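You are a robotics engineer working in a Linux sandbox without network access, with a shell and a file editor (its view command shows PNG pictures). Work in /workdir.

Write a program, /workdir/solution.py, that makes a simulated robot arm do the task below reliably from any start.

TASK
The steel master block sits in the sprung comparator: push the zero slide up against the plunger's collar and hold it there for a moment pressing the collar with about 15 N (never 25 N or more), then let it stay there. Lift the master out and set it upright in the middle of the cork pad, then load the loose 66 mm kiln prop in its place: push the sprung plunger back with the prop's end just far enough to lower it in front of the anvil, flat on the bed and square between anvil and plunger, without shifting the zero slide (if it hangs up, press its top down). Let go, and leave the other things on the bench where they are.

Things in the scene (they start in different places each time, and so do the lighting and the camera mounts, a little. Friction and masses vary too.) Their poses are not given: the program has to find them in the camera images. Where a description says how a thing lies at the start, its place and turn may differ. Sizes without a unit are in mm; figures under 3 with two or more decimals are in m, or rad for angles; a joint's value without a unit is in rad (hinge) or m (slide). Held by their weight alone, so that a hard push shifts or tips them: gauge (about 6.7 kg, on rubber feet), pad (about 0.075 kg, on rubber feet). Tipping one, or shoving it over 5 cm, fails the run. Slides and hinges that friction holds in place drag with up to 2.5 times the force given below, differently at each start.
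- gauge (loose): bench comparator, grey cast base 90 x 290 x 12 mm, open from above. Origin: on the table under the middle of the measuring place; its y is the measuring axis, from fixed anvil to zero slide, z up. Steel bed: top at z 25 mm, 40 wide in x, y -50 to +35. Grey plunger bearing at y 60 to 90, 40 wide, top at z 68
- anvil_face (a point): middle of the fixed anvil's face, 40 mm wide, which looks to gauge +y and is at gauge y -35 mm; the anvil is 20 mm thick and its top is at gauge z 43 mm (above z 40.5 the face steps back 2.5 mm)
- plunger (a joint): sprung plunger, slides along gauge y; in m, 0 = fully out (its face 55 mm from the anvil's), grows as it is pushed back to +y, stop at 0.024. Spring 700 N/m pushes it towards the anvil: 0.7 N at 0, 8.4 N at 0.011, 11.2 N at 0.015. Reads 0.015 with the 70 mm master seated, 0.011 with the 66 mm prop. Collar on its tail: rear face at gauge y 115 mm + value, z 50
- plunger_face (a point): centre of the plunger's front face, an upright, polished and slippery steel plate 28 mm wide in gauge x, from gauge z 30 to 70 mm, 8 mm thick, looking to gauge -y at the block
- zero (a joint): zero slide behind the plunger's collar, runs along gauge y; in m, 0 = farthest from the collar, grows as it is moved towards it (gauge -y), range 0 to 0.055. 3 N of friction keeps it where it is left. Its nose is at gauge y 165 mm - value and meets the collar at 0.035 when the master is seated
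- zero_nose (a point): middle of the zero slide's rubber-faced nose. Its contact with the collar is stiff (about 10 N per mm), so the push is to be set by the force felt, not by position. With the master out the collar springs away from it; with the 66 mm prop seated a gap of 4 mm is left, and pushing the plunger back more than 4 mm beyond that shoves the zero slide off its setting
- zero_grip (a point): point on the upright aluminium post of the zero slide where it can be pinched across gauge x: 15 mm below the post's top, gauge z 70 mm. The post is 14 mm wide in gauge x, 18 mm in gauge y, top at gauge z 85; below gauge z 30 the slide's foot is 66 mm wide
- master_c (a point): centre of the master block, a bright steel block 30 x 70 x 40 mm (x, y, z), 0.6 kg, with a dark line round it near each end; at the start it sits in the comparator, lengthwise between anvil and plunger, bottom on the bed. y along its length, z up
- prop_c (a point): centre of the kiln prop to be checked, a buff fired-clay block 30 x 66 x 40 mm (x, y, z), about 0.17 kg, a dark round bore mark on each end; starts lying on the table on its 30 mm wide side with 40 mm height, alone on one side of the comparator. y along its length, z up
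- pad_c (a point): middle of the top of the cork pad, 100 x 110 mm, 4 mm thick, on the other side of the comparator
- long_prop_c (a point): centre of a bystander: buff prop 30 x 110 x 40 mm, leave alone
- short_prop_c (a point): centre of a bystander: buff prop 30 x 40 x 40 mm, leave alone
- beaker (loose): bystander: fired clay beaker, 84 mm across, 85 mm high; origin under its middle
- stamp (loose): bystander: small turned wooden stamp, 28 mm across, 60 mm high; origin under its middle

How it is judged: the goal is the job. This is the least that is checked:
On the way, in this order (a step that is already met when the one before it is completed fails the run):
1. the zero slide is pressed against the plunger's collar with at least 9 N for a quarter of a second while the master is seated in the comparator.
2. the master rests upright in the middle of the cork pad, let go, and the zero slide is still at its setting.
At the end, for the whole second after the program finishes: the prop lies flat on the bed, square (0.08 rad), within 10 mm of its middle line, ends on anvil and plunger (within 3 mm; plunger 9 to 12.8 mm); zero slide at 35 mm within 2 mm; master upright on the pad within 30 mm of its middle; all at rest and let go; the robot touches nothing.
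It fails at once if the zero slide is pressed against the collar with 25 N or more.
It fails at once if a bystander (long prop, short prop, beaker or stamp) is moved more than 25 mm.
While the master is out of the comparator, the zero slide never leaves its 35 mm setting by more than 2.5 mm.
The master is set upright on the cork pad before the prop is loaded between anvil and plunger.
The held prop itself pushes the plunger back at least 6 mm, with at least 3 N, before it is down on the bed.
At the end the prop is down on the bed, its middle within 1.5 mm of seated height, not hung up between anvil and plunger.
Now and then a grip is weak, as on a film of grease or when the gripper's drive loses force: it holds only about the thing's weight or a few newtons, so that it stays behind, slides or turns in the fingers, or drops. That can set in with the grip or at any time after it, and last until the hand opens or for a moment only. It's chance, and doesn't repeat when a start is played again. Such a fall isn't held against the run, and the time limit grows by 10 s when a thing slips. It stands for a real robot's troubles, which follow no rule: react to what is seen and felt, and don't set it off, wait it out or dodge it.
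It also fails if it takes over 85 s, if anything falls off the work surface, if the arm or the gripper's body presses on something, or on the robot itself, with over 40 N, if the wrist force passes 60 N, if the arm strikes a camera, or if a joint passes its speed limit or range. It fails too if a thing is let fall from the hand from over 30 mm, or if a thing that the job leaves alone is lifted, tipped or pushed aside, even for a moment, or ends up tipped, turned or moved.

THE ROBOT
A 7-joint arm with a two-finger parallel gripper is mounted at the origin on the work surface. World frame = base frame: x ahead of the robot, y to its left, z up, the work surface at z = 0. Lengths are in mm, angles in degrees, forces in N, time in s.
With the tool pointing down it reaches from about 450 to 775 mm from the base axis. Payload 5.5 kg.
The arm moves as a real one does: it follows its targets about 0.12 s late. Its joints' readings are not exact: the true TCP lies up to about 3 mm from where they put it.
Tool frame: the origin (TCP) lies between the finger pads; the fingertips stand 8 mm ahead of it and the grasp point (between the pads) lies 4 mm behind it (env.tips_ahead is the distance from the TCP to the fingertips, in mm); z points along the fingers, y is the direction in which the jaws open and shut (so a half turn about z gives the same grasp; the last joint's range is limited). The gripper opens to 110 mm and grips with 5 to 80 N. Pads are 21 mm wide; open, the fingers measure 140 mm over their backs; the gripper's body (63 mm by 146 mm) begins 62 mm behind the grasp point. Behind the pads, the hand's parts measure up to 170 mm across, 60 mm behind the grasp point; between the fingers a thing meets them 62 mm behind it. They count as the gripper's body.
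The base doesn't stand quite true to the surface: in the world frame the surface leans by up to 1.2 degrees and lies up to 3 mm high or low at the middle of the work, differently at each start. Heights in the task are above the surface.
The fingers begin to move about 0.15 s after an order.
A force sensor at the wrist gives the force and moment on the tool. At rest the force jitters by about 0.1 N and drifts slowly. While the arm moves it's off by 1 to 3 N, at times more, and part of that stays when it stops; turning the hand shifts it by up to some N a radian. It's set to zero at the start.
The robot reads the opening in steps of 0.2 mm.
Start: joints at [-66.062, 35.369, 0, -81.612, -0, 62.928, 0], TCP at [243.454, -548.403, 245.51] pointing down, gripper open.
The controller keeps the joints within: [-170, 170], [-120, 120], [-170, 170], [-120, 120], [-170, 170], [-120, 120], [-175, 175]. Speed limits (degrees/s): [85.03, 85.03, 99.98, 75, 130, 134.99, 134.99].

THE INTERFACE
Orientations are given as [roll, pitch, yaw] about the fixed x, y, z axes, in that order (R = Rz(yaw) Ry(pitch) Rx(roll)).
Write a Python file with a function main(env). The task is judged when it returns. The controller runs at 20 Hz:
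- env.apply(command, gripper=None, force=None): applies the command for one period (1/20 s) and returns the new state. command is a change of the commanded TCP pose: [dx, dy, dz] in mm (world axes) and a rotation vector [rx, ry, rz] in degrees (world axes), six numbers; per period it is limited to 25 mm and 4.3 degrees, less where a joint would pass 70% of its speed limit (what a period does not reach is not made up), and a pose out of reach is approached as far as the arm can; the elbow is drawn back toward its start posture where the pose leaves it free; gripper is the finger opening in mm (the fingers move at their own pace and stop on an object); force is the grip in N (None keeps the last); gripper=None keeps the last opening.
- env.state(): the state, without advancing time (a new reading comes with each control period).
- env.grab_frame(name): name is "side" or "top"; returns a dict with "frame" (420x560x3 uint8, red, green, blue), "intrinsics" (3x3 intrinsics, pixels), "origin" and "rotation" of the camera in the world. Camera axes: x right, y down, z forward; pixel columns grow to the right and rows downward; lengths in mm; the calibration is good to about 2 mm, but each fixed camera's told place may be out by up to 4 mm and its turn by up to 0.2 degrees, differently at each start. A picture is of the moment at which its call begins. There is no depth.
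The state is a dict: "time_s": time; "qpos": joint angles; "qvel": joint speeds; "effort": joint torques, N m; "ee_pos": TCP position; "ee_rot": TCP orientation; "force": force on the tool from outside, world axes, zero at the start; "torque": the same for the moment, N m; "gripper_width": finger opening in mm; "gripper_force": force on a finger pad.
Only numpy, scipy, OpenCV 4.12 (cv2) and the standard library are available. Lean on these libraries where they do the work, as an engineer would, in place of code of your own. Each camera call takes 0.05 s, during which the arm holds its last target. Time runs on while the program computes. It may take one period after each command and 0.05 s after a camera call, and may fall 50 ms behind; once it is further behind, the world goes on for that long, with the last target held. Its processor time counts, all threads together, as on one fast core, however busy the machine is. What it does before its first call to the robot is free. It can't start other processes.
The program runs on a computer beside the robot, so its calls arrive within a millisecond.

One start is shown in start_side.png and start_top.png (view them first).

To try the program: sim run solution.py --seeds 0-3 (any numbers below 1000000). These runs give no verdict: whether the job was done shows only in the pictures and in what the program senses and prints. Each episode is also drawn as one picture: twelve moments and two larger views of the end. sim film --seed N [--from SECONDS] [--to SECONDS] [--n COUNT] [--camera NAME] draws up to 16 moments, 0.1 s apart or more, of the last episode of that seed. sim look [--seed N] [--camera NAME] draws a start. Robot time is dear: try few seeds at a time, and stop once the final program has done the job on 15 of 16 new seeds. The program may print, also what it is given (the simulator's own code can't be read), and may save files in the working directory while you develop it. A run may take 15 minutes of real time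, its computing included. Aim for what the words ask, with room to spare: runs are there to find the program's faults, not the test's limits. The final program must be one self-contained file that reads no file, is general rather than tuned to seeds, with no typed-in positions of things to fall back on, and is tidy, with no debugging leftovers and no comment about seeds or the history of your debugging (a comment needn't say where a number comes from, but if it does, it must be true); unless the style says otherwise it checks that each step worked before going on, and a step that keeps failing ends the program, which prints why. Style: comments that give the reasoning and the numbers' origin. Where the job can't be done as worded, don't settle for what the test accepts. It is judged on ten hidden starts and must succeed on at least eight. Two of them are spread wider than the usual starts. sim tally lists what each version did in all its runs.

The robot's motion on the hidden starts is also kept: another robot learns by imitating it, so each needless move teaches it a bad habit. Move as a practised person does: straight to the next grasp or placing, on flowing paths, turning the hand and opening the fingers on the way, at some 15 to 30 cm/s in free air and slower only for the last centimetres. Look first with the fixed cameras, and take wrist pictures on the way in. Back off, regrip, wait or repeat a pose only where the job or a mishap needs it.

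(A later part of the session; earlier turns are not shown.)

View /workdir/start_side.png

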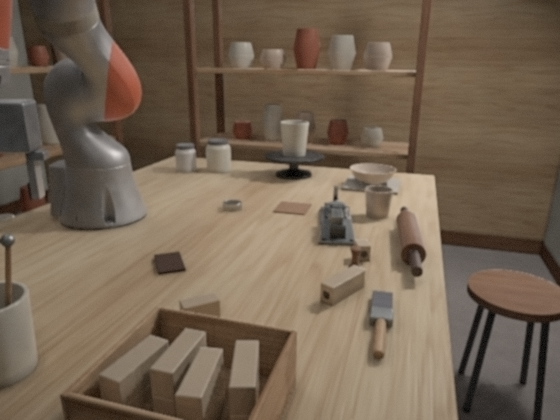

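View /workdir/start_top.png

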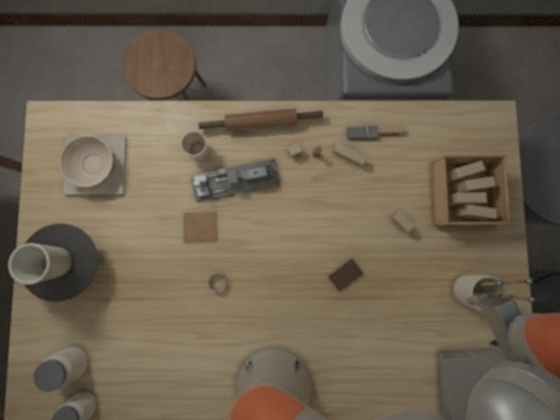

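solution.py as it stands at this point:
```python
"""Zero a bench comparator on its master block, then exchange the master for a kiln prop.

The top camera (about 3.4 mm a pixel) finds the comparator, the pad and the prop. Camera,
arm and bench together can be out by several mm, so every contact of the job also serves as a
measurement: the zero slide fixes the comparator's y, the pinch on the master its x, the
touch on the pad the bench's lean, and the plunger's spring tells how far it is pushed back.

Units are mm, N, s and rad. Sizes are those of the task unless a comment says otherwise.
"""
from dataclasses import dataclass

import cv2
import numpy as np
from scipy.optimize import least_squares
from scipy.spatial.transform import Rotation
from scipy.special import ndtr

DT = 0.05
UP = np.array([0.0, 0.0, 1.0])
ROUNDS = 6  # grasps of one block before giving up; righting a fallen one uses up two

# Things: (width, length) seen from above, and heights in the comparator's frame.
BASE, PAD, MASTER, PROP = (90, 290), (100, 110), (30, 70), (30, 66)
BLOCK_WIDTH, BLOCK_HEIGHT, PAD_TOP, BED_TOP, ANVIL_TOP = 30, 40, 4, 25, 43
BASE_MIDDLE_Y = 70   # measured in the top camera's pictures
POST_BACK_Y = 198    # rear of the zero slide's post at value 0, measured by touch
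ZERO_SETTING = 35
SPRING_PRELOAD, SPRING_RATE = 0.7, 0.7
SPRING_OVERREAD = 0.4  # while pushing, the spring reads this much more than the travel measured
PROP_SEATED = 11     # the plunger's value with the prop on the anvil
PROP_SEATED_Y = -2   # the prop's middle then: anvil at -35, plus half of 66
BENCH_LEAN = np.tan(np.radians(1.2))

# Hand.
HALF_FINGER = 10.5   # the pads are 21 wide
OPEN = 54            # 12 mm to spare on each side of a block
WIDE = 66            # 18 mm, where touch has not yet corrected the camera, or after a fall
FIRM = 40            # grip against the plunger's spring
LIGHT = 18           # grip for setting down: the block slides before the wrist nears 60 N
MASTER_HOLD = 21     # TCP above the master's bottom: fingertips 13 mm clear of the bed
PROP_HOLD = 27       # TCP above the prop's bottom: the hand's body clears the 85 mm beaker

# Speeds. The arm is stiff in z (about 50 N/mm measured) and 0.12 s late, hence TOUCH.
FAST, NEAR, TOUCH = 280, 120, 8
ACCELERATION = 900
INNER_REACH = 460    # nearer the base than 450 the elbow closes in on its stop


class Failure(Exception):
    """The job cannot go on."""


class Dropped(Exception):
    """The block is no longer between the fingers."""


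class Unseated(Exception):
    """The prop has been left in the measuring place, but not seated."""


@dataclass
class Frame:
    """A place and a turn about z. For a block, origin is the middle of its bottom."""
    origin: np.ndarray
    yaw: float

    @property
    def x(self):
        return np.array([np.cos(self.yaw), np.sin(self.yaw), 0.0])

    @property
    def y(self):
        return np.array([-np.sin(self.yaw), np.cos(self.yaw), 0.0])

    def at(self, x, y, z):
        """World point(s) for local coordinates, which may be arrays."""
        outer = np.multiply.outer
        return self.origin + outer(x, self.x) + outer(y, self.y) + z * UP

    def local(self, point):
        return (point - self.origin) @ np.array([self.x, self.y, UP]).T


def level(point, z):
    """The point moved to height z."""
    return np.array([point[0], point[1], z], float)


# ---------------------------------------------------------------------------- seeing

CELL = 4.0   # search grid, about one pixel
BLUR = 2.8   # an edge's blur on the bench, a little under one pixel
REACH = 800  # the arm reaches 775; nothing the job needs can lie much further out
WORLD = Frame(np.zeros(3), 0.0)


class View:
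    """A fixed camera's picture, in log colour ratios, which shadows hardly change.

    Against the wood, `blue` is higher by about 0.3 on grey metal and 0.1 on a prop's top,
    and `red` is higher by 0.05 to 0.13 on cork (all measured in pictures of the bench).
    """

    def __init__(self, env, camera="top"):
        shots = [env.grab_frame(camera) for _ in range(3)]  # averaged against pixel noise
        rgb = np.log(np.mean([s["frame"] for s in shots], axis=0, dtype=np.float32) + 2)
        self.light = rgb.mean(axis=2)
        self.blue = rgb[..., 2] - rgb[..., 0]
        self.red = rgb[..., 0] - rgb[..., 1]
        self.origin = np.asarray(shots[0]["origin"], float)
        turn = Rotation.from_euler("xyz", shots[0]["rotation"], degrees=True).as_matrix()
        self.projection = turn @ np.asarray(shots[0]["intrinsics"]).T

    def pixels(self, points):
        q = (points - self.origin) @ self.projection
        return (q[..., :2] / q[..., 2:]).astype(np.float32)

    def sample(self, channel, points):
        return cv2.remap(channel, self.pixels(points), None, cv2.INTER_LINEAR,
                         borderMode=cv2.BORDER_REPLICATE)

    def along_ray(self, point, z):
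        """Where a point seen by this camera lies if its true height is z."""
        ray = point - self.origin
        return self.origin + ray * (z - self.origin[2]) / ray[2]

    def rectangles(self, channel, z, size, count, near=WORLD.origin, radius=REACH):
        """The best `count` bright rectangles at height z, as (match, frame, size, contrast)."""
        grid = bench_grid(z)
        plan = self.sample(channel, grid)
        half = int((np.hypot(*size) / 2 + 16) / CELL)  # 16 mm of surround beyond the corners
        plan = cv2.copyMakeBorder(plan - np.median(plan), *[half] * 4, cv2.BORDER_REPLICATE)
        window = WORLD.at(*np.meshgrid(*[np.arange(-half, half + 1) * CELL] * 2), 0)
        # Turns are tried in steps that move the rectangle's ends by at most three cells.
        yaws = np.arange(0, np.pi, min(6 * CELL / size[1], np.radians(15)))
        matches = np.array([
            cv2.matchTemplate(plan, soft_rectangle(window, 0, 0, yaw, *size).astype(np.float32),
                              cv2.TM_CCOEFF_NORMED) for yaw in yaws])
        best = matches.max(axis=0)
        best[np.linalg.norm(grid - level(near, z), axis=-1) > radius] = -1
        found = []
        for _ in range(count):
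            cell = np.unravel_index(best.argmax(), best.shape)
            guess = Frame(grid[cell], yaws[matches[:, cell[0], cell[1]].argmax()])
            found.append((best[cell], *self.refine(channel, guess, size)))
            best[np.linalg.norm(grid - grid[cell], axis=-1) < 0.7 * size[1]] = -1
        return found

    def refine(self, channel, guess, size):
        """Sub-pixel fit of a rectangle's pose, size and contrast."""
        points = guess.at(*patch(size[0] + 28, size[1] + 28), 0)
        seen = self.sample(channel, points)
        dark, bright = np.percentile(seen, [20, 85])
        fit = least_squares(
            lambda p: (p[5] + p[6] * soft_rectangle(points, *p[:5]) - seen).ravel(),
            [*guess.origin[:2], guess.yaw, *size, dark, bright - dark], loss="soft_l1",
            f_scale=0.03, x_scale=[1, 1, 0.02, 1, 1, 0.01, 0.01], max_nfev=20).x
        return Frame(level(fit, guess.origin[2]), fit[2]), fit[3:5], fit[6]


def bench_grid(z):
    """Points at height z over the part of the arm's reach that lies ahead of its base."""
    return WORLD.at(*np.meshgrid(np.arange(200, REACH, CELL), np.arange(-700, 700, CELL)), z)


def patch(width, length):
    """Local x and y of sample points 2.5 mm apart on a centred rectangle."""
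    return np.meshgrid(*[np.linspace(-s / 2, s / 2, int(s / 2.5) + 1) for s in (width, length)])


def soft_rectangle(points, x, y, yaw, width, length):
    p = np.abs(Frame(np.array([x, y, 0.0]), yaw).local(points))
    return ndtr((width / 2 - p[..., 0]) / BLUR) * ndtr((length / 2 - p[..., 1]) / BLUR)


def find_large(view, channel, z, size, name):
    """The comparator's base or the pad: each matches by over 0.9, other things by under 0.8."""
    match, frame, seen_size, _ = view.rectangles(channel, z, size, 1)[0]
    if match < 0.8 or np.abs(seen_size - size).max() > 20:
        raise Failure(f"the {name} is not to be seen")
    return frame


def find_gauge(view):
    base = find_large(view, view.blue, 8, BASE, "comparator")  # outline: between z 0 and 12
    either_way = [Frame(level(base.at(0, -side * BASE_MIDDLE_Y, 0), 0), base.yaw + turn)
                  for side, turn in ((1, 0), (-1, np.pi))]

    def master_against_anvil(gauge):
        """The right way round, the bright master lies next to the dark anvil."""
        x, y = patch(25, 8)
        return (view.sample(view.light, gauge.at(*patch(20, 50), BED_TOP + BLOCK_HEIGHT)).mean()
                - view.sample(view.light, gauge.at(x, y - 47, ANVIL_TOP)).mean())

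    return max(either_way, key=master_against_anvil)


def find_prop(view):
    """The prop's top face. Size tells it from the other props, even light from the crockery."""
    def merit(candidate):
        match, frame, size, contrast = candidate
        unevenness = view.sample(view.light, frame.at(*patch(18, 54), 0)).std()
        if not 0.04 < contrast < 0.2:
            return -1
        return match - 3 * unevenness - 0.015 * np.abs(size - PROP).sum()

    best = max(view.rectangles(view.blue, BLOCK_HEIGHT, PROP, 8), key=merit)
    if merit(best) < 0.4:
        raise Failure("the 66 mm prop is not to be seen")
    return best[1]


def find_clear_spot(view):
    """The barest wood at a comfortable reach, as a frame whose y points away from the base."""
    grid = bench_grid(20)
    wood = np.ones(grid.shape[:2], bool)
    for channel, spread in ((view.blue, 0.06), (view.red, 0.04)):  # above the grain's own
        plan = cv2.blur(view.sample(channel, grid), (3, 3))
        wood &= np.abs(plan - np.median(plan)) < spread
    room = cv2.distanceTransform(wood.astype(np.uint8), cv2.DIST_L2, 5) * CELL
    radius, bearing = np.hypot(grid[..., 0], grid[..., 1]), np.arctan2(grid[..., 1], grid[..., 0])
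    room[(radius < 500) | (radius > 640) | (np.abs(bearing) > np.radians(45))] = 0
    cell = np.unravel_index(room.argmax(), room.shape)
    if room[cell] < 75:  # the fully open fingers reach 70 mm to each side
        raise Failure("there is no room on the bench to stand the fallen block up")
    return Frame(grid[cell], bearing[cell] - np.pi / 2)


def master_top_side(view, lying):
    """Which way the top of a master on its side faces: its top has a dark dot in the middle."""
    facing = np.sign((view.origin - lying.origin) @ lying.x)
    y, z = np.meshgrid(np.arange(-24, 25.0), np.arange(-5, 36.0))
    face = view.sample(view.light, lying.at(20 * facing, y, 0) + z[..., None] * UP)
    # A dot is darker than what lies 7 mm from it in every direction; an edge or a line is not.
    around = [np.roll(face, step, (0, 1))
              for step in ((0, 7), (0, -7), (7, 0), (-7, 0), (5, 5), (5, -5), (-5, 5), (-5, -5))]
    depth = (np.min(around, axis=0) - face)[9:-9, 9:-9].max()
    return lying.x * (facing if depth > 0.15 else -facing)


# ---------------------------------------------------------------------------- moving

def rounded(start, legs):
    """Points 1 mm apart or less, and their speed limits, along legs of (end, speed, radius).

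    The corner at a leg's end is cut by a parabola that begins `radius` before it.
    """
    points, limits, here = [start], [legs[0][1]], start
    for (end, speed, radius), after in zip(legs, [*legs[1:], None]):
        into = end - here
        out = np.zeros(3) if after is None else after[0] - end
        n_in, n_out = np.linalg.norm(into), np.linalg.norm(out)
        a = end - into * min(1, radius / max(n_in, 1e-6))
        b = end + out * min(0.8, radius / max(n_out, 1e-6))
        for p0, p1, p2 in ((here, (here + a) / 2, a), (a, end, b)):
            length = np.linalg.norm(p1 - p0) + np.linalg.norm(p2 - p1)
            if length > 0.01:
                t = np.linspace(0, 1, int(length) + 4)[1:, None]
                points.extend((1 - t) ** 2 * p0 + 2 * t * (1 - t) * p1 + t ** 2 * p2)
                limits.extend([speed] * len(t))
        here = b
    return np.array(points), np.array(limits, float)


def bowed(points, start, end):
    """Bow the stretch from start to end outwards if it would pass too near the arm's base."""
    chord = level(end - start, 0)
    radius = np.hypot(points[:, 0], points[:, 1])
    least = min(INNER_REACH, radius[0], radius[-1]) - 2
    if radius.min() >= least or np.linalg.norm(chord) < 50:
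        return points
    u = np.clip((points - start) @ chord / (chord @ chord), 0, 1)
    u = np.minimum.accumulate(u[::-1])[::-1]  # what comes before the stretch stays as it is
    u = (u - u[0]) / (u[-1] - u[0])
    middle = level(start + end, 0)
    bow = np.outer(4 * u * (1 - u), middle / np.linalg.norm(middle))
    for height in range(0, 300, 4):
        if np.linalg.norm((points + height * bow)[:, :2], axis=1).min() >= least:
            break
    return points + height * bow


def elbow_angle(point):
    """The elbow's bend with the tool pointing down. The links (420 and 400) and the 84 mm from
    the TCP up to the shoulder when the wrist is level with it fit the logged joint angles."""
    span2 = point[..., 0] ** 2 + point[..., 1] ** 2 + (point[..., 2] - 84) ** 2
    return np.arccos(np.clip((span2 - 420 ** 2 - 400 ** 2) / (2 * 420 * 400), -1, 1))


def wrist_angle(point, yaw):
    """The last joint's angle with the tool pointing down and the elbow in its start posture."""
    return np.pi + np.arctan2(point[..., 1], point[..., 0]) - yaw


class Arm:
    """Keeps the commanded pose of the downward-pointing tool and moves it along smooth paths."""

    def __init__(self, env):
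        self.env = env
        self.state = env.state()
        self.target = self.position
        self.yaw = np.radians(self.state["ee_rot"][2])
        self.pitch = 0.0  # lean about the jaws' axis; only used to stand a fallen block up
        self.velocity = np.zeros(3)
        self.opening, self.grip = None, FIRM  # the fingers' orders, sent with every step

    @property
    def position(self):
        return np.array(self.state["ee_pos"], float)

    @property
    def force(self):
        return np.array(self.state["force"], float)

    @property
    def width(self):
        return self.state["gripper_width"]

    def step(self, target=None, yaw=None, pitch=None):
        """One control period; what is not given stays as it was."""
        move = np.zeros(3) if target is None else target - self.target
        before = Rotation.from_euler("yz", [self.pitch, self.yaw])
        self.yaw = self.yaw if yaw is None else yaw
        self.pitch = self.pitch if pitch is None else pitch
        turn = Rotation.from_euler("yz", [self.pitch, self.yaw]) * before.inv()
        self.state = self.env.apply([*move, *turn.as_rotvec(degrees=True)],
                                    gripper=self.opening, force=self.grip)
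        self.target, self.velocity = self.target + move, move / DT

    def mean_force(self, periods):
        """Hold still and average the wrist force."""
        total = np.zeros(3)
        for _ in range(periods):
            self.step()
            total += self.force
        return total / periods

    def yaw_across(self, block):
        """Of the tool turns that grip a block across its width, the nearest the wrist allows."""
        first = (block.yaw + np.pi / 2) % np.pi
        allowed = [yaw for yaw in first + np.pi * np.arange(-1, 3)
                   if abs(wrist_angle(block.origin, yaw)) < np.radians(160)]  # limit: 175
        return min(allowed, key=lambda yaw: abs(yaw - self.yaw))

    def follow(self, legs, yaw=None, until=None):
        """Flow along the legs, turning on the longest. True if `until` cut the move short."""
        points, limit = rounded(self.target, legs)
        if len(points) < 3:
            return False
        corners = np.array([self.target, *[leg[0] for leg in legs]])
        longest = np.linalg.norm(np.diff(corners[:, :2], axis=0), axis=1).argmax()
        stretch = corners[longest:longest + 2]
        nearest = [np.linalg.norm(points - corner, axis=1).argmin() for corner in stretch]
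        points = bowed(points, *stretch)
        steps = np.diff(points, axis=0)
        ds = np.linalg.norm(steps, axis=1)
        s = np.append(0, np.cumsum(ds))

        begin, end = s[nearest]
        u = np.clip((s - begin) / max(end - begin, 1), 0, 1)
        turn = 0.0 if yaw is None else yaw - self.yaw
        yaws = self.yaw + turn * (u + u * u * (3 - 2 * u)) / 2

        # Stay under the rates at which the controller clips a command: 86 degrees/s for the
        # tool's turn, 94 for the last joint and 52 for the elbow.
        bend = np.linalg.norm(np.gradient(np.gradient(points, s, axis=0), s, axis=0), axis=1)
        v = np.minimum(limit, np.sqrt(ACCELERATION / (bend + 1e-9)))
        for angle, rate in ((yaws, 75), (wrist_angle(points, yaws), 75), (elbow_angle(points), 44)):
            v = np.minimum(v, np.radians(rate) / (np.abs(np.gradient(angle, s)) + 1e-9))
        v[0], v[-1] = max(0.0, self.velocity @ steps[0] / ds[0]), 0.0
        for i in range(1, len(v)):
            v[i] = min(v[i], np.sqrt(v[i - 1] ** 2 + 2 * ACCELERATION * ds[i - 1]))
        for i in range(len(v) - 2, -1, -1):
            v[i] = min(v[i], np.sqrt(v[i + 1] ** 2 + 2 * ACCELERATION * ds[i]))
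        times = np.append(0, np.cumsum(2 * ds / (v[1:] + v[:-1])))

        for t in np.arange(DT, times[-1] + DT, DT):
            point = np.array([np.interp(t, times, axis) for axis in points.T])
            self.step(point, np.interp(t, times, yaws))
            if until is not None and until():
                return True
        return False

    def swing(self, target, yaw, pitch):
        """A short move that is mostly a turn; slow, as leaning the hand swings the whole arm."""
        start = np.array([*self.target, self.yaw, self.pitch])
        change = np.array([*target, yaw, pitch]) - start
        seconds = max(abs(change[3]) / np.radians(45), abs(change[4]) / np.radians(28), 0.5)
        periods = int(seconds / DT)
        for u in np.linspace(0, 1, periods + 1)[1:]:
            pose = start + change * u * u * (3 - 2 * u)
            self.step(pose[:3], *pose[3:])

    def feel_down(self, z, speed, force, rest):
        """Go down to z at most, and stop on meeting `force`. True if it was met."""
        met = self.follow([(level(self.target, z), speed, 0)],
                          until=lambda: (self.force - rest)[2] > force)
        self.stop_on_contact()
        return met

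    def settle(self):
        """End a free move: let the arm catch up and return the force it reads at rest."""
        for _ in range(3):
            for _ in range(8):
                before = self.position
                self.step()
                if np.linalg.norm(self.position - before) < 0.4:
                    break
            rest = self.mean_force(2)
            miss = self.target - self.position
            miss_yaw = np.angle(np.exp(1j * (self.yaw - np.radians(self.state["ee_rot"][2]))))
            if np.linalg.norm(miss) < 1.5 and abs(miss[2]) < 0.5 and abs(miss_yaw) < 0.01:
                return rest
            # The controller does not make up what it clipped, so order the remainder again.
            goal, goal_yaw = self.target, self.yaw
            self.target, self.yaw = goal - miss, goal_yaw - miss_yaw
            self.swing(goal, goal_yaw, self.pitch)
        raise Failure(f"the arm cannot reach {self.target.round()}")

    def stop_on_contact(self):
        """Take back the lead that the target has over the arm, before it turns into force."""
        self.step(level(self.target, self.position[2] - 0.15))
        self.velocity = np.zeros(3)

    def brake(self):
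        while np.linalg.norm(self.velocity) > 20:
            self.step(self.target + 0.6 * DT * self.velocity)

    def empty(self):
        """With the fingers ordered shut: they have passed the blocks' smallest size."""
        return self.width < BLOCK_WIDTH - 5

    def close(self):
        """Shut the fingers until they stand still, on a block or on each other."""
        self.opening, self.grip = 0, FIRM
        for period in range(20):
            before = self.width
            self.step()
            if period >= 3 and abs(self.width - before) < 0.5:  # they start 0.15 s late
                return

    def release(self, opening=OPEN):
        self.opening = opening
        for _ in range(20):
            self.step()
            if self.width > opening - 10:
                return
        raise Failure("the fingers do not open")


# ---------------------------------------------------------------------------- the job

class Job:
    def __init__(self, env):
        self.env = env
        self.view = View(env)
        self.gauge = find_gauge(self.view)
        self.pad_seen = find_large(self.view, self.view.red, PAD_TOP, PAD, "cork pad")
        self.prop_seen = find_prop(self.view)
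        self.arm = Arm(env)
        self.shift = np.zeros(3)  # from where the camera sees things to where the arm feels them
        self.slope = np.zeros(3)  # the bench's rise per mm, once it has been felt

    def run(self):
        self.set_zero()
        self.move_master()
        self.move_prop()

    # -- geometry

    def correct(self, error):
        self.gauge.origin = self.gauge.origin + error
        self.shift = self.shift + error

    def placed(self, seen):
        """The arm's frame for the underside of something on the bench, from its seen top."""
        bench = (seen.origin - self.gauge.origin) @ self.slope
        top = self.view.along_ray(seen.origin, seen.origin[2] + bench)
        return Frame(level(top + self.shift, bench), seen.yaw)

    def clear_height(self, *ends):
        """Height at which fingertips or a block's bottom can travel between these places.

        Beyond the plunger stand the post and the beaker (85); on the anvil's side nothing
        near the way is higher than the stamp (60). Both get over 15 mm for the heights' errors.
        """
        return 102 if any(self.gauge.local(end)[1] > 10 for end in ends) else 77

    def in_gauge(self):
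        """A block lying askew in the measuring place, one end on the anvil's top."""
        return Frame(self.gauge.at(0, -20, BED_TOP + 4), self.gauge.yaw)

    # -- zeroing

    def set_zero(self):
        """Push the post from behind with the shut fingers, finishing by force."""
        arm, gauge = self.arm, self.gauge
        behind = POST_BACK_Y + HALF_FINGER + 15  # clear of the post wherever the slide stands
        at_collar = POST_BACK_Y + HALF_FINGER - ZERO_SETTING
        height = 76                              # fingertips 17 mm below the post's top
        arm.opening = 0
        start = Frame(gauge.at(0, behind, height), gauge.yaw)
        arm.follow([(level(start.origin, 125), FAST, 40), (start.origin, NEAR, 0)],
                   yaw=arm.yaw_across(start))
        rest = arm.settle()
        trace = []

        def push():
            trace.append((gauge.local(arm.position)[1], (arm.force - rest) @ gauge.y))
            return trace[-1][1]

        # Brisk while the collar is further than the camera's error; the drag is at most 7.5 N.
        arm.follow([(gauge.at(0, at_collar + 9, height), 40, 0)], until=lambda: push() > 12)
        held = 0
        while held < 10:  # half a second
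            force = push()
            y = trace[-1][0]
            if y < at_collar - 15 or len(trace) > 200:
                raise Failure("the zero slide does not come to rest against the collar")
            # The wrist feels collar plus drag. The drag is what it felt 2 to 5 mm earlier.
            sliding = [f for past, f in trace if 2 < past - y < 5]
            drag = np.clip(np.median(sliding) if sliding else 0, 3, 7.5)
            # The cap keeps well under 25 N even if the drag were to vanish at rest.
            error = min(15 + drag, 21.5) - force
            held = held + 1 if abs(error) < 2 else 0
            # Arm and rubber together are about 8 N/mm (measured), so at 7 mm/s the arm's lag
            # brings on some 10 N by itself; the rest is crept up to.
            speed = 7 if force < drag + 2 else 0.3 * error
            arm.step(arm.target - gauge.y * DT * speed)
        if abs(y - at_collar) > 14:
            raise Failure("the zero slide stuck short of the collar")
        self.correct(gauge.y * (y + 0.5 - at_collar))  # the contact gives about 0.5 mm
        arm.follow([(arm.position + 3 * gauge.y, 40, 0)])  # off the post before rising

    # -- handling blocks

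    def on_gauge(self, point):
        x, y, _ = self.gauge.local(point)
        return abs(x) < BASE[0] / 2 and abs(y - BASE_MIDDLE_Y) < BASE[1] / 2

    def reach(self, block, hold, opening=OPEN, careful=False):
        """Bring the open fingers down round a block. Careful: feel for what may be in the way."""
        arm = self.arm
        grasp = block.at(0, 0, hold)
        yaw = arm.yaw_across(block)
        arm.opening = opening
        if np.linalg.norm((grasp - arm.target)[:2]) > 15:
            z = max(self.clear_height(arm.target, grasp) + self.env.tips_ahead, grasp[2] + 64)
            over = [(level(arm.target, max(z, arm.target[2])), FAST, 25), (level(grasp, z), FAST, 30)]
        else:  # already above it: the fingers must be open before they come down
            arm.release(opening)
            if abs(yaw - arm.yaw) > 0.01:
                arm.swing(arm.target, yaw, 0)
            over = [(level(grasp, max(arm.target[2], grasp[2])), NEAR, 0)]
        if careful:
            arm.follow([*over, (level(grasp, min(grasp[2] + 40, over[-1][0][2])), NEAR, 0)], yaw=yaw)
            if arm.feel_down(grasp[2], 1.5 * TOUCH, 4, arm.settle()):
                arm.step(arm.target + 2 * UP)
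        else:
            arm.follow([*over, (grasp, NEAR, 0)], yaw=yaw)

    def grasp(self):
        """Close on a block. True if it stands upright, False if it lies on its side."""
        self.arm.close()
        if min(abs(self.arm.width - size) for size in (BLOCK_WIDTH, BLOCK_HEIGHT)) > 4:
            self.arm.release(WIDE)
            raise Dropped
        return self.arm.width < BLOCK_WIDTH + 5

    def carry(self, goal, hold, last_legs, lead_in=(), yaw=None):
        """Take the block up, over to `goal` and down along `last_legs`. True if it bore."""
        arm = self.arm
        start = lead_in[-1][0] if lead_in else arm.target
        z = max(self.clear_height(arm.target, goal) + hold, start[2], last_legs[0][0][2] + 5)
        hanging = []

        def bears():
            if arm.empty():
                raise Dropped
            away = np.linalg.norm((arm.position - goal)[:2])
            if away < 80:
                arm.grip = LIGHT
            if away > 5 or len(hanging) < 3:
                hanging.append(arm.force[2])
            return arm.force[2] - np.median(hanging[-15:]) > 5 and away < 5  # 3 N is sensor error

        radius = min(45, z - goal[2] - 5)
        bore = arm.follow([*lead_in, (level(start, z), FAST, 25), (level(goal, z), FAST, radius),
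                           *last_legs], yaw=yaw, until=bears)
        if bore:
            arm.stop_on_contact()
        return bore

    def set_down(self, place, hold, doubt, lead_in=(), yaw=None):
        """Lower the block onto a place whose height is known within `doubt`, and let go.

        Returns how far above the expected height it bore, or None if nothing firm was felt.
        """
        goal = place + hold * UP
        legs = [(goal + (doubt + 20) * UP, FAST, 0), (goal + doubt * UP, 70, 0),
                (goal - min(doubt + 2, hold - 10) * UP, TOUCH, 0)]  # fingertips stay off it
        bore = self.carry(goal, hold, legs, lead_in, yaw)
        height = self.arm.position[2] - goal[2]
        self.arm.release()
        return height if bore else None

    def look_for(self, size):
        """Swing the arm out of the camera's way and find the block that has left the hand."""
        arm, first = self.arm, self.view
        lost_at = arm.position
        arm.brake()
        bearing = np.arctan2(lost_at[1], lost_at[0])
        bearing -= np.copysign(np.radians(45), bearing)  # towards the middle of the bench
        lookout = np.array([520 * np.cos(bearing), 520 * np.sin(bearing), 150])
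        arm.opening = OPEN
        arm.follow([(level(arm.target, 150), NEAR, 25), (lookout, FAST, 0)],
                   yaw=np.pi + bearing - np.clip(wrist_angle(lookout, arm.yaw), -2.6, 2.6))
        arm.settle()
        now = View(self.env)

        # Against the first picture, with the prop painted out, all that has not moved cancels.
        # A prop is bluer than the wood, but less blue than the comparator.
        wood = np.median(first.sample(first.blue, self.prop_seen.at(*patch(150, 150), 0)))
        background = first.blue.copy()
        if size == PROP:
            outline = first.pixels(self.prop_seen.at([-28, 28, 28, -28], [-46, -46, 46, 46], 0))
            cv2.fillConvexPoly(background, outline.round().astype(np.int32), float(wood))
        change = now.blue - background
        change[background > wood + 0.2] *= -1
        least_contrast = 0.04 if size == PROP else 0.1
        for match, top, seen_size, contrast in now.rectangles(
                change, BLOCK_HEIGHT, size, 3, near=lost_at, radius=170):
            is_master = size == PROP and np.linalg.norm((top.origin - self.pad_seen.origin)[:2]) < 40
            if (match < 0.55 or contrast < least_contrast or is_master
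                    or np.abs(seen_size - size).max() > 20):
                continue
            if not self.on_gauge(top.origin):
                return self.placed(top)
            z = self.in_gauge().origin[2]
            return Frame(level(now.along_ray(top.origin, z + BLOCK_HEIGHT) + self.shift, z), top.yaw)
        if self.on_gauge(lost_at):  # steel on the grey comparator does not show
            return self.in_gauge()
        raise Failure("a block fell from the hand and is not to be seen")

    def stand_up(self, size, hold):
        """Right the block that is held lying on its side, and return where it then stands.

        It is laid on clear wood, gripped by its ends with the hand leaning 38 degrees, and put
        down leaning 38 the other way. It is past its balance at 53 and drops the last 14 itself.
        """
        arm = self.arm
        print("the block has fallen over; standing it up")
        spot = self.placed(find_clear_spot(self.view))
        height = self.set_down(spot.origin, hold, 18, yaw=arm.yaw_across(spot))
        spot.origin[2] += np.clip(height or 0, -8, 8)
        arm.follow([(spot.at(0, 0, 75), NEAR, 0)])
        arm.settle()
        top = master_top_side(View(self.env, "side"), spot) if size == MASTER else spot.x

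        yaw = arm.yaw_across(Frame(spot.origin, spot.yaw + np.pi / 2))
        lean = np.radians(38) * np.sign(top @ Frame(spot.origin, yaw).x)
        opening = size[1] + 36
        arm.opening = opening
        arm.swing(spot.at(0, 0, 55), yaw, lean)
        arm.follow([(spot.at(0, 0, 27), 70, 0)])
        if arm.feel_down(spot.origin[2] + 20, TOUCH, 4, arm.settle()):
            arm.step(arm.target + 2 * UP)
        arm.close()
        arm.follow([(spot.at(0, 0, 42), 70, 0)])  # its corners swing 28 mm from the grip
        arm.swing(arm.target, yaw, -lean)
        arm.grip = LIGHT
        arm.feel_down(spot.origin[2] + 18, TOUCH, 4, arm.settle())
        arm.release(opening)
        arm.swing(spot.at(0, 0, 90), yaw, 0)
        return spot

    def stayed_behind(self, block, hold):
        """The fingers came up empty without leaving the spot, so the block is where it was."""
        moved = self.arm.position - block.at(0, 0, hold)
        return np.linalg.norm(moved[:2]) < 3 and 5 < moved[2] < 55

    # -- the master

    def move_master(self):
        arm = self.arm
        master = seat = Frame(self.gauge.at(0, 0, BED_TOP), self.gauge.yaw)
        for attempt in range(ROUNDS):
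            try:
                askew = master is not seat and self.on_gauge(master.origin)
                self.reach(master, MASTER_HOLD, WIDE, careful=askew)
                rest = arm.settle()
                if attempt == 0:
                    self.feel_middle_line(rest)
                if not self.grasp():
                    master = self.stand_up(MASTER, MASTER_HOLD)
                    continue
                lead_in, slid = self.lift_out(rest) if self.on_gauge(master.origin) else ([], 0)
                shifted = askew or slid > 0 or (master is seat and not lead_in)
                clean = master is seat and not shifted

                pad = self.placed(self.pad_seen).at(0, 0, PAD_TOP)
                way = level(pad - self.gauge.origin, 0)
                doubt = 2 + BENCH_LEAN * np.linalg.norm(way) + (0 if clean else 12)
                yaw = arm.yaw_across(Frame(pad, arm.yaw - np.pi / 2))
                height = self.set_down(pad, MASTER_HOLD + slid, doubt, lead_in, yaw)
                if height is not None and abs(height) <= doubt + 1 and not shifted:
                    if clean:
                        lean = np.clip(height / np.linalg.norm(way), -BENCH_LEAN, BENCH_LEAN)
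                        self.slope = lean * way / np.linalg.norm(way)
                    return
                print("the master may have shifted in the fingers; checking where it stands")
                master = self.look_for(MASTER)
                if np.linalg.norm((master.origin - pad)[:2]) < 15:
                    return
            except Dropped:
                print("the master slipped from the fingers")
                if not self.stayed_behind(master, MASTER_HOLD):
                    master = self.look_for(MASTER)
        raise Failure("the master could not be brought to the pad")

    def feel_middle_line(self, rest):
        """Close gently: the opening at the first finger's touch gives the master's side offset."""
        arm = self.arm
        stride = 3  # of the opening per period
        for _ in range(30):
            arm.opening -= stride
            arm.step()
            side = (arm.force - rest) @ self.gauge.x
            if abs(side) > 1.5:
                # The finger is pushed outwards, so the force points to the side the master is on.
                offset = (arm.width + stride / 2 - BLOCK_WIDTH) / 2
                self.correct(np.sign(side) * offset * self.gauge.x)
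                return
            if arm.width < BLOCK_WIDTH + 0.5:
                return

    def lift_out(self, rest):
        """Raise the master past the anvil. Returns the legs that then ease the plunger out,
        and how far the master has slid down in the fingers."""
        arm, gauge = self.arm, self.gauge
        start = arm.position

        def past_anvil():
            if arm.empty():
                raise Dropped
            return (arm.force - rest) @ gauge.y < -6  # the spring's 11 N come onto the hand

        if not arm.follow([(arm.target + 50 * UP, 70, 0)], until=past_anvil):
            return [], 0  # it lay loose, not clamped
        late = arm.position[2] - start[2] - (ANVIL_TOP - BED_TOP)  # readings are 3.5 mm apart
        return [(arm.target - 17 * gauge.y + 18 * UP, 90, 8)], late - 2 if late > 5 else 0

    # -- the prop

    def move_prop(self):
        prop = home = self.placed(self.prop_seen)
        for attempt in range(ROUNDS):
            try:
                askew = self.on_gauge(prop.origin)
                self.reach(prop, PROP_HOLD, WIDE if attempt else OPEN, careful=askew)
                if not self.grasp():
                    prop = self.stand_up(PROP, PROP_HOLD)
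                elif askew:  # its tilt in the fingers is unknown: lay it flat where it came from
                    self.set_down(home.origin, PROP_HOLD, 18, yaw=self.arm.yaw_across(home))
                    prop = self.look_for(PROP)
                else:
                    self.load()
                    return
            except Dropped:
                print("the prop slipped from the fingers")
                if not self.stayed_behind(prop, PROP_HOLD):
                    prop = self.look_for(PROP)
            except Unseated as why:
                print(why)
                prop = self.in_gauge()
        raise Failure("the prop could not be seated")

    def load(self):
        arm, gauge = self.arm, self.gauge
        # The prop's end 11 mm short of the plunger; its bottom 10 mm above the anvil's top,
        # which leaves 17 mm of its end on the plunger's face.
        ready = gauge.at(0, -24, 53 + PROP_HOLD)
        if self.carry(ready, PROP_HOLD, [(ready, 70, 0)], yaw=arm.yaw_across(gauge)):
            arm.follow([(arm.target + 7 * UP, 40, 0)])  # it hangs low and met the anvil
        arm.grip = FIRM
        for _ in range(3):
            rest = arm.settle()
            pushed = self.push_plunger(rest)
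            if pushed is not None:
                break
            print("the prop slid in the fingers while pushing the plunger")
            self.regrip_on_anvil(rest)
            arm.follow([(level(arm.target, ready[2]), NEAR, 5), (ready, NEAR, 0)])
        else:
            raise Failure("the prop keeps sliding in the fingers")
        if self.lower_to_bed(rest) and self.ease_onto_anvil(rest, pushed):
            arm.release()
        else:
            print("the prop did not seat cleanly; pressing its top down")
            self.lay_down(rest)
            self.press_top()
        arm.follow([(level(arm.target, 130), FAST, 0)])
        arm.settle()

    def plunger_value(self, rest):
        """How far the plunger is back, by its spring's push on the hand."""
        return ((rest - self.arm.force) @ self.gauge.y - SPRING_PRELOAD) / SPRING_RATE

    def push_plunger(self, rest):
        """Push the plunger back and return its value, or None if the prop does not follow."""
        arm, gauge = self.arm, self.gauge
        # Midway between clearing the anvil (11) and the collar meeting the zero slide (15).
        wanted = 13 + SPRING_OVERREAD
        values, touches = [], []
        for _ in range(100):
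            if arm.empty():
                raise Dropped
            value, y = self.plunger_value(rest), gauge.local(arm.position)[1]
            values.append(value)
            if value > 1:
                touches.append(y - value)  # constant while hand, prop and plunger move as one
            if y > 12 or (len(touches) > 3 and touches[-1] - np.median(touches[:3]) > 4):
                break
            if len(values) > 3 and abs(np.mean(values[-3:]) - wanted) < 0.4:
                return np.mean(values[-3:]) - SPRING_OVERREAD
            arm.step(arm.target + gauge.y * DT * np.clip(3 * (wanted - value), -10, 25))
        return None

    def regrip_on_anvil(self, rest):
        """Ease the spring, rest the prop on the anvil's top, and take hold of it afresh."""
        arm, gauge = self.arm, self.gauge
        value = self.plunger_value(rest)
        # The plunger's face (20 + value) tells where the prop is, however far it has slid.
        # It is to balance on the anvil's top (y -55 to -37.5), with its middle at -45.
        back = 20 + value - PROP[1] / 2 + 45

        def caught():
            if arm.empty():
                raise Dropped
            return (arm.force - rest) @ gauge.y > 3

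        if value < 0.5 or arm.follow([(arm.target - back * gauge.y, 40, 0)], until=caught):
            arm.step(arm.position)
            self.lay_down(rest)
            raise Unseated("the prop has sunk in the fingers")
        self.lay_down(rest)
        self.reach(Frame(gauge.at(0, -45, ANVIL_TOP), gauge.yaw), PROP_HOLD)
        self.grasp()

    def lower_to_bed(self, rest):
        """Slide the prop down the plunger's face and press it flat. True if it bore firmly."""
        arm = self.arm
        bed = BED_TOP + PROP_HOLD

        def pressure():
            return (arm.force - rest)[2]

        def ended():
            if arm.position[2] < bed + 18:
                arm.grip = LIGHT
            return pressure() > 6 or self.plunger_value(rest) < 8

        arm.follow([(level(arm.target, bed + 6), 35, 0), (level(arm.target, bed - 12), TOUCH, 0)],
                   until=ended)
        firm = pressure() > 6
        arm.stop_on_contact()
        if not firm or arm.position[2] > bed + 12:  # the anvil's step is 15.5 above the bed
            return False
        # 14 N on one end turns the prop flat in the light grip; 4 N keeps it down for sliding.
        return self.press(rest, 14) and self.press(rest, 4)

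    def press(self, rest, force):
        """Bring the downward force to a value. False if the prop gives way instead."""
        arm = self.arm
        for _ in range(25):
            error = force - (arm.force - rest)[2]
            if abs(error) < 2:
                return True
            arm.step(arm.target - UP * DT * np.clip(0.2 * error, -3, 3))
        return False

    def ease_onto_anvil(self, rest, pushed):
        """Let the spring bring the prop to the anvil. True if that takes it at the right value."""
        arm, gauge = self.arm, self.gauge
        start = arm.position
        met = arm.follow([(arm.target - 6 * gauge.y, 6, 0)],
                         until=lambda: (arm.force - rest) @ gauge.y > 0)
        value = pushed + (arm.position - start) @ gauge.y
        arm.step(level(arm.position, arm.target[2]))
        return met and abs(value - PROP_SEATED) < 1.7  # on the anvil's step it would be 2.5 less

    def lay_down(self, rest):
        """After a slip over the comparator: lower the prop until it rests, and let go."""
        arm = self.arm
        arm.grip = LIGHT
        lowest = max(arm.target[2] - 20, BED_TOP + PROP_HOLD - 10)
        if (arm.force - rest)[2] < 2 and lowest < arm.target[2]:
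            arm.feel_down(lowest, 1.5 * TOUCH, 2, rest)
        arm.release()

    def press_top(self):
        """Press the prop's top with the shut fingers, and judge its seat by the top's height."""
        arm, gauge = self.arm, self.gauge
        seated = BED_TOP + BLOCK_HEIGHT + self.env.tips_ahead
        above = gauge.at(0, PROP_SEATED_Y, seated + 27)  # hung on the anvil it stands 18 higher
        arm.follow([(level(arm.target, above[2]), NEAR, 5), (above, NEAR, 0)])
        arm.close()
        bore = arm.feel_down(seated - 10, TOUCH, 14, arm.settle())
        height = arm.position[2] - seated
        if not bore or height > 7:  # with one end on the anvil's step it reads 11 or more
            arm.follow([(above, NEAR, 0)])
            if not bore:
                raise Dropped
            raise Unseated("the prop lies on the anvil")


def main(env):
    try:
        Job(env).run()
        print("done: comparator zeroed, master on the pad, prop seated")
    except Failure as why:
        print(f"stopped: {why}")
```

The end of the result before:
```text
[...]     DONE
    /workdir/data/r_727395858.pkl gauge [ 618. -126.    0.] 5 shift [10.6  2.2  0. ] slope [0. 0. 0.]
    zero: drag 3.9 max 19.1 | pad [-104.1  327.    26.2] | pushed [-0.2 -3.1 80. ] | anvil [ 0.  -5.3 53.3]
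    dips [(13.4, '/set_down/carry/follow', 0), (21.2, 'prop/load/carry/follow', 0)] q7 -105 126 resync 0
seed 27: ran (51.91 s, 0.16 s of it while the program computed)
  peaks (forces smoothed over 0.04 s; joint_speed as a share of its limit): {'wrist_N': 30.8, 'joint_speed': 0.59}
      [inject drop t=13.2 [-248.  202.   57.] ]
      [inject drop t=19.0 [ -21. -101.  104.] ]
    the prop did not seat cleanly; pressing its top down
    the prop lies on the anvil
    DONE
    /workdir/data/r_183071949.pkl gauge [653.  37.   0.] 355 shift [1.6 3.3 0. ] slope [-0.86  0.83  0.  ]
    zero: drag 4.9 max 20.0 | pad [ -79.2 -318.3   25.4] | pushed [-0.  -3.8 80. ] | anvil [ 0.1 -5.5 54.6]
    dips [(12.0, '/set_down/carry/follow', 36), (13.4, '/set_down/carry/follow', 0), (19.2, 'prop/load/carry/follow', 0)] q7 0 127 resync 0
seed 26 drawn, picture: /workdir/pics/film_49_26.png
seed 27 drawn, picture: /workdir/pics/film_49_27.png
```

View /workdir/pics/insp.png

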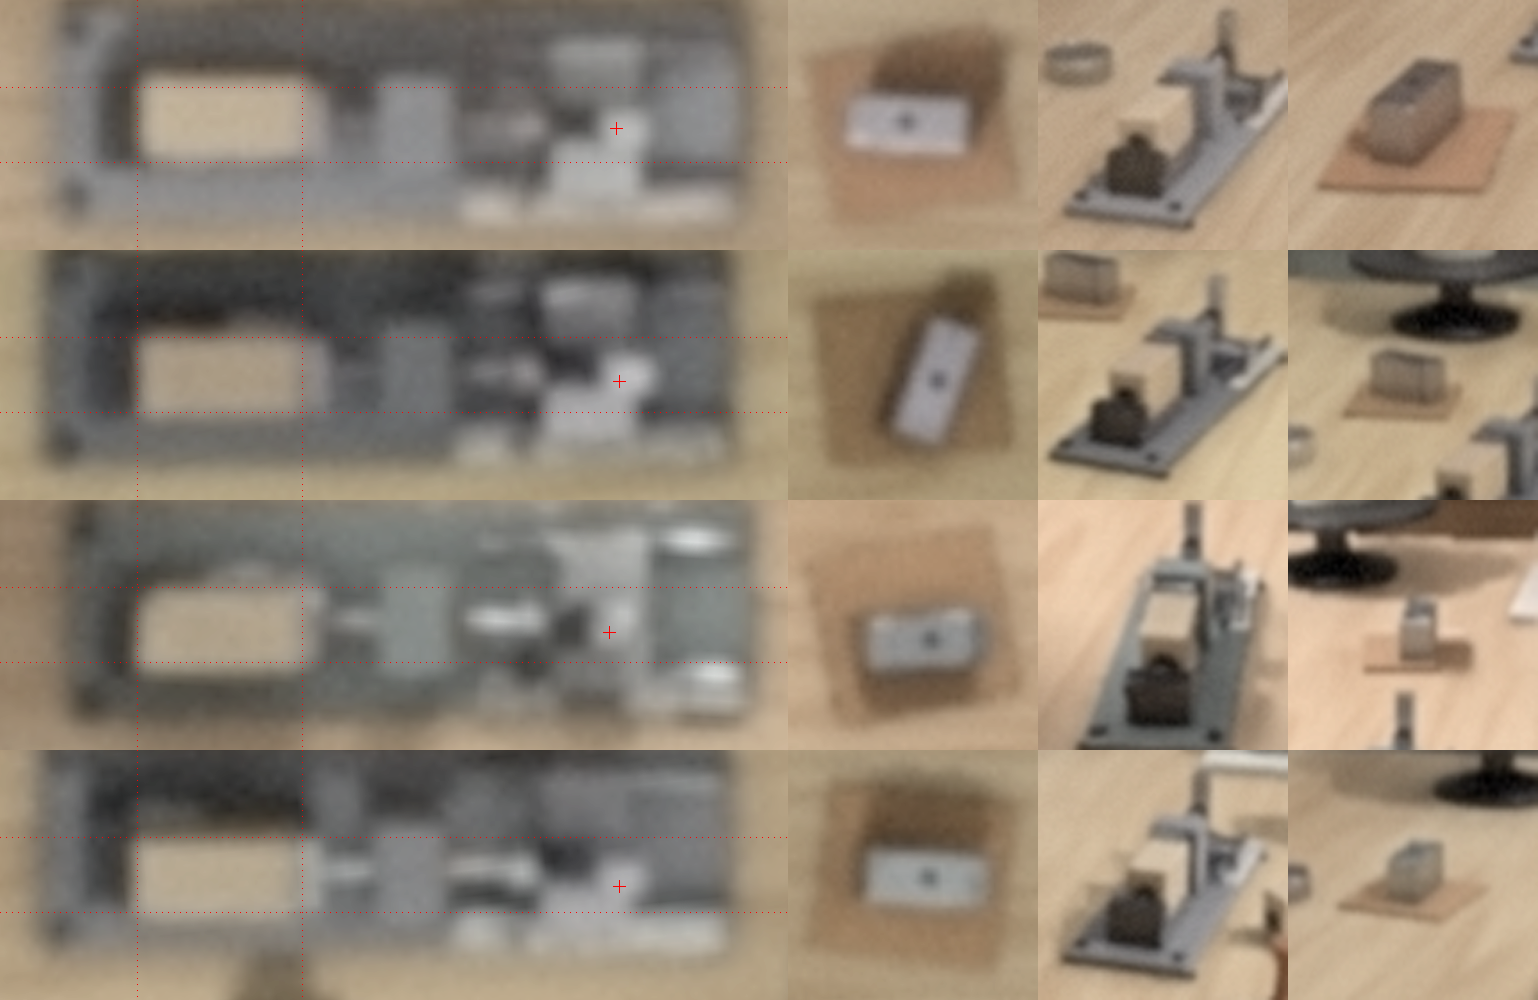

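```bash
cd /workdir; python3 - <<'E'
s=open('solution.py').read()
def rep(a,b,n=1):
    global s
    assert s.count(a)==n,(a,s.count(a))
    s=s.replace(a,b)
rep("POST_BACK_Y = 198 ","POST_BACK_Y = 199 ")
rep('''        # Brisk while the collar is further than the camera's error; the drag is at most 7.5 N.
        arm.follow([(gauge.at(0, at_collar + 9, height)''','''        # Brisk while the collar is further off than the camera can err; 12 N is more than drag.
        arm.follow([(gauge.at(0, at_collar + 12, height)''')
rep("The drag is what it felt 2 to 5 mm earlier.","The drag (3 to 7.5 N) was felt 2 to 5 mm earlier.")
rep('''"""The comparator's base or the pad: each matches by over 0.9, other things by under 0.8."""''','''"""The comparator's base or the pad; in pictures of the bench each matches by over 0.9."""''')
rep('''    """The elbow's bend with the tool pointing down. The links (420 and 400) and the 84 mm from
    the TCP up to the shoulder when the wrist is level with it fit the logged joint angles."""''','''    """The elbow's bend with the tool pointing down. Links of 420 and 400, with the wrist level
    with the shoulder when the TCP is at z 84, fit the arm's joint readings to 0.2 degrees."""''')
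rep('''    return lying.x * (facing if depth > 0.15 else -facing)''','''    return lying.x * (facing if depth > 0.15 else -facing)  # measured: dot 0.4, bare face 0''')
rep('''    if merit(best) < 0.4:
''','''    if merit(best) < 0.45:  # measured: the prop over 0.6, anything else up to 0.42
''')
rep("It is past its balance at 53 and drops the last 14 itself.\n","It is past its balance at 53 and drops the last 14 itself.\n        The width at the next grasp shows whether that worked.\n")
rep("SPRING_OVERREAD = 0.4  # while pushing, the spring reads this much more than the travel measured","SPRING_OVERREAD = 0.4  # mm that the force overstates a push, measured by the way back to the anvil")
rep('''                    if clean:
                        lean''','''                    if clean:  # the pad's height against the bed's gives the lean along the way
                        lean''')
rep('''                doubt = 2 + BENCH_LEAN''','''                # The pad's height is unsure by the lean and the arm's error; more after a slip.
                doubt = 2 + BENCH_LEAN''')
rep('''        return [(arm.target - 17 * gauge.y + 18 * UP, 90, 8)], late - 2 if late > 5 else 0''','''        ease = arm.target - 17 * gauge.y + 18 * UP  # the plunger's 15 mm, before its top is passed
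        return [(ease, 90, 8)], late - 2 if late > 5 else 0''')
rep('''            if y > 12 or (len''','''            # The push should end at y 0; a hand well past that, or 4 mm of sliding, is a slip.
            if y > 12 or (len''')
rep('''            z = max(self.clear_height(arm.target, grasp) + self.env.tips_ahead, grasp[2] + 64)
            over = [(level(arm.target, max(z, arm.target[2])), FAST, 25), (level(grasp, z), FAST, 30)]
''','''            # 64 above the grasp, the rounded corner ends before the fingertips reach the block.
            z = max(self.clear_height(arm.target, grasp) + self.env.tips_ahead, grasp[2] + 64)
            over = [(level(arm.target, max(z, arm.target[2])), FAST, 25),
                    (level(grasp, z), FAST, 30)]
''')
rep('''            arm.follow([*over, (level(grasp, min(grasp[2] + 40, over[-1][0][2])), NEAR, 0)], yaw=yaw)
''','''            hover = level(grasp, min(grasp[2] + 40, over[-1][0][2]))
            arm.follow([*over, (hover, NEAR, 0)], yaw=yaw)
''')
rep('''            is_master = size == PROP and np.linalg.norm((top.origin - self.pad_seen.origin)[:2]) < 40
''','''            on_pad = np.linalg.norm((top.origin - self.pad_seen.origin)[:2]) < 40
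            is_master = size == PROP and on_pad
''')
rep('''            return Frame(level(now.along_ray(top.origin, z + BLOCK_HEIGHT) + self.shift, z), top.yaw)
''','''            middle = now.along_ray(top.origin, z + BLOCK_HEIGHT) + self.shift
            return Frame(level(middle, z), top.yaw)
''')
open('solution.py','w').write(s)
E
awk 'length>100' solution.py; python3 -m pyflakes solution.py 2>/dev/null; sim run solution.py --seeds 1000-1015 | grep -v -e printed | tee out.txt
```

```text
seed 1000: ran (27.16 s, 0.21 s of it while the program computed)
  peaks (forces smoothed over 0.04 s; joint_speed as a share of its limit): {'wrist_N': 26.03, 'joint_speed': 0.59}
    done: comparator zeroed, master on the pad, prop seated
seed 1001: ran (27.37 s, 0.23 s of it while the program computed)
  peaks (forces smoothed over 0.04 s; joint_speed as a share of its limit): {'wrist_N': 22.06, 'joint_speed': 0.53}
    done: comparator zeroed, master on the pad, prop seated
seed 1002: ran (25.92 s, 0.28 s of it while the program computed)
  peaks (forces smoothed over 0.04 s; joint_speed as a share of its limit): {'wrist_N': 22.37, 'joint_speed': 0.59}
    done: comparator zeroed, master on the pad, prop seated
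seed 1003: ran (26.99 s, 0.14 s of it while the program computed)
  peaks (forces smoothed over 0.04 s; joint_speed as a share of its limit): {'wrist_N': 20.15, 'joint_speed': 0.54}
    done: comparator zeroed, master on the pad, prop seated
seed 1004: ran (28.25 s, 0.25 s of it while the program computed)
  peaks (forces smoothed over 0.04 s; joint_speed as a share of its limit): {'wrist_N': 24.2, 'joint_speed': 0.53}
    done: comparator zeroed, master on the pad, prop seated
seed 1005: ran (27.2 s, 0.25 s of it while the program computed)
  peaks (forces smoothed over 0.04 s; joint_speed as a share of its limit): {'wrist_N': 26.37, 'joint_speed': 0.4}
    done: comparator zeroed, master on the pad, prop seated
seed 1006: ran (27.45 s, 0.25 s of it while the program computed)
  peaks (forces smoothed over 0.04 s; joint_speed as a share of its limit): {'wrist_N': 21.77, 'joint_speed': 0.44}
    done: comparator zeroed, master on the pad, prop seated
seed 1007: ran (27.95 s, 0.25 s of it while the program computed)
  peaks (forces smoothed over 0.04 s; joint_speed as a share of its limit): {'wrist_N': 21.71, 'joint_speed': 0.59}
    done: comparator zeroed, master on the pad, prop seated
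seed 1008: ran (27.2 s, 0.25 s of it while the program computed)
  peaks (forces smoothed over 0.04 s; joint_speed as a share of its limit): {'wrist_N': 23.55, 'joint_speed': 0.48}
    done: comparator zeroed, master on the pad, prop seated
seed 1009: ran (27.52 s, 0.22 s of it while the program computed)
  peaks (forces smoothed over 0.04 s; joint_speed as a share of its limit): {'wrist_N': 19.88, 'joint_speed': 0.43}
    done: comparator zeroed, master on the pad, prop seated
seed 1010: ran (27.21 s, 0.26 s of it while the program computed)
  peaks (forces smoothed over 0.04 s; joint_speed as a share of its limit): {'wrist_N': 31.18, 'joint_speed': 0.4}
    done: comparator zeroed, master on the pad, prop seated
seed 1011: ran (27.67 s, 0.22 s of it while the program computed)
  peaks (forces smoothed over 0.04 s; joint_speed as a share of its limit): {'wrist_N': 22.97, 'joint_speed': 0.42}
    done: comparator zeroed, master on the pad, prop seated
seed 1012: ran (28.13 s, 0.23 s of it while the program computed)
  peaks (forces smoothed over 0.04 s; joint_speed as a share of its limit): {'wrist_N': 22.84, 'joint_speed': 0.44}
    done: comparator zeroed, master on the pad, prop seated
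seed 1013: ran (29.13 s, 0.23 s of it while the program computed)
  peaks (forces smoothed over 0.04 s; joint_speed as a share of its limit): {'wrist_N': 19.56, 'joint_speed': 0.57}
    done: comparator zeroed, master on the pad, prop seated
seed 1014: ran (27.21 s, 0.21 s of it while the program computed)
  peaks (forces smoothed over 0.04 s; joint_speed as a share of its limit): {'wrist_N': 23.86, 'joint_speed': 0.48}
    done: comparator zeroed, master on the pad, prop seated
seed 1015: ran (45.34 s, 0.24 s of it while the program computed)
  peaks (forces smoothed over 0.04 s; joint_speed as a share of its limit): {'wrist_N': 40.03, 'joint_speed': 0.7}
    the master may have shifted in the fingers; checking where it stands
    done: comparator zeroed, master on the pad, prop seated
seed 1000 drawn, picture: /workdir/pics/film_65_1000.png
seed 1001 drawn, picture: /workdir/pics/film_65_1001.png
seed 1002 drawn, picture: /workdir/pics/film_65_1002.png
seed 1003 drawn, picture: /workdir/pics/film_65_1003.png
seed 1004 drawn, picture: /workdir/pics/film_65_1004.png
seed 1005 drawn, picture: /workdir/pics/film_65_1005.png
seed 1006 drawn, picture: /workdir/pics/film_65_1006.png
seed 1007 drawn, picture: /workdir/pics/film_65_1007.png
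seed 1008 drawn, picture: /workdir/pics/film_65_1008.png
seed 1009 drawn, picture: /workdir/pics/film_65_1009.png
seed 1010 drawn, picture: /workdir/pics/film_65_1010.png
seed 1011 drawn, picture: /workdir/pics/film_65_1011.png
seed 1012 drawn, picture: /workdir/pics/film_65_1012.png
seed 1013 drawn, picture: /workdir/pics/film_65_1013.png
seed 1014 drawn, picture: /workdir/pics/film_65_1014.png
seed 1015 drawn, picture: /workdir/pics/film_65_1015.png
16 run
```

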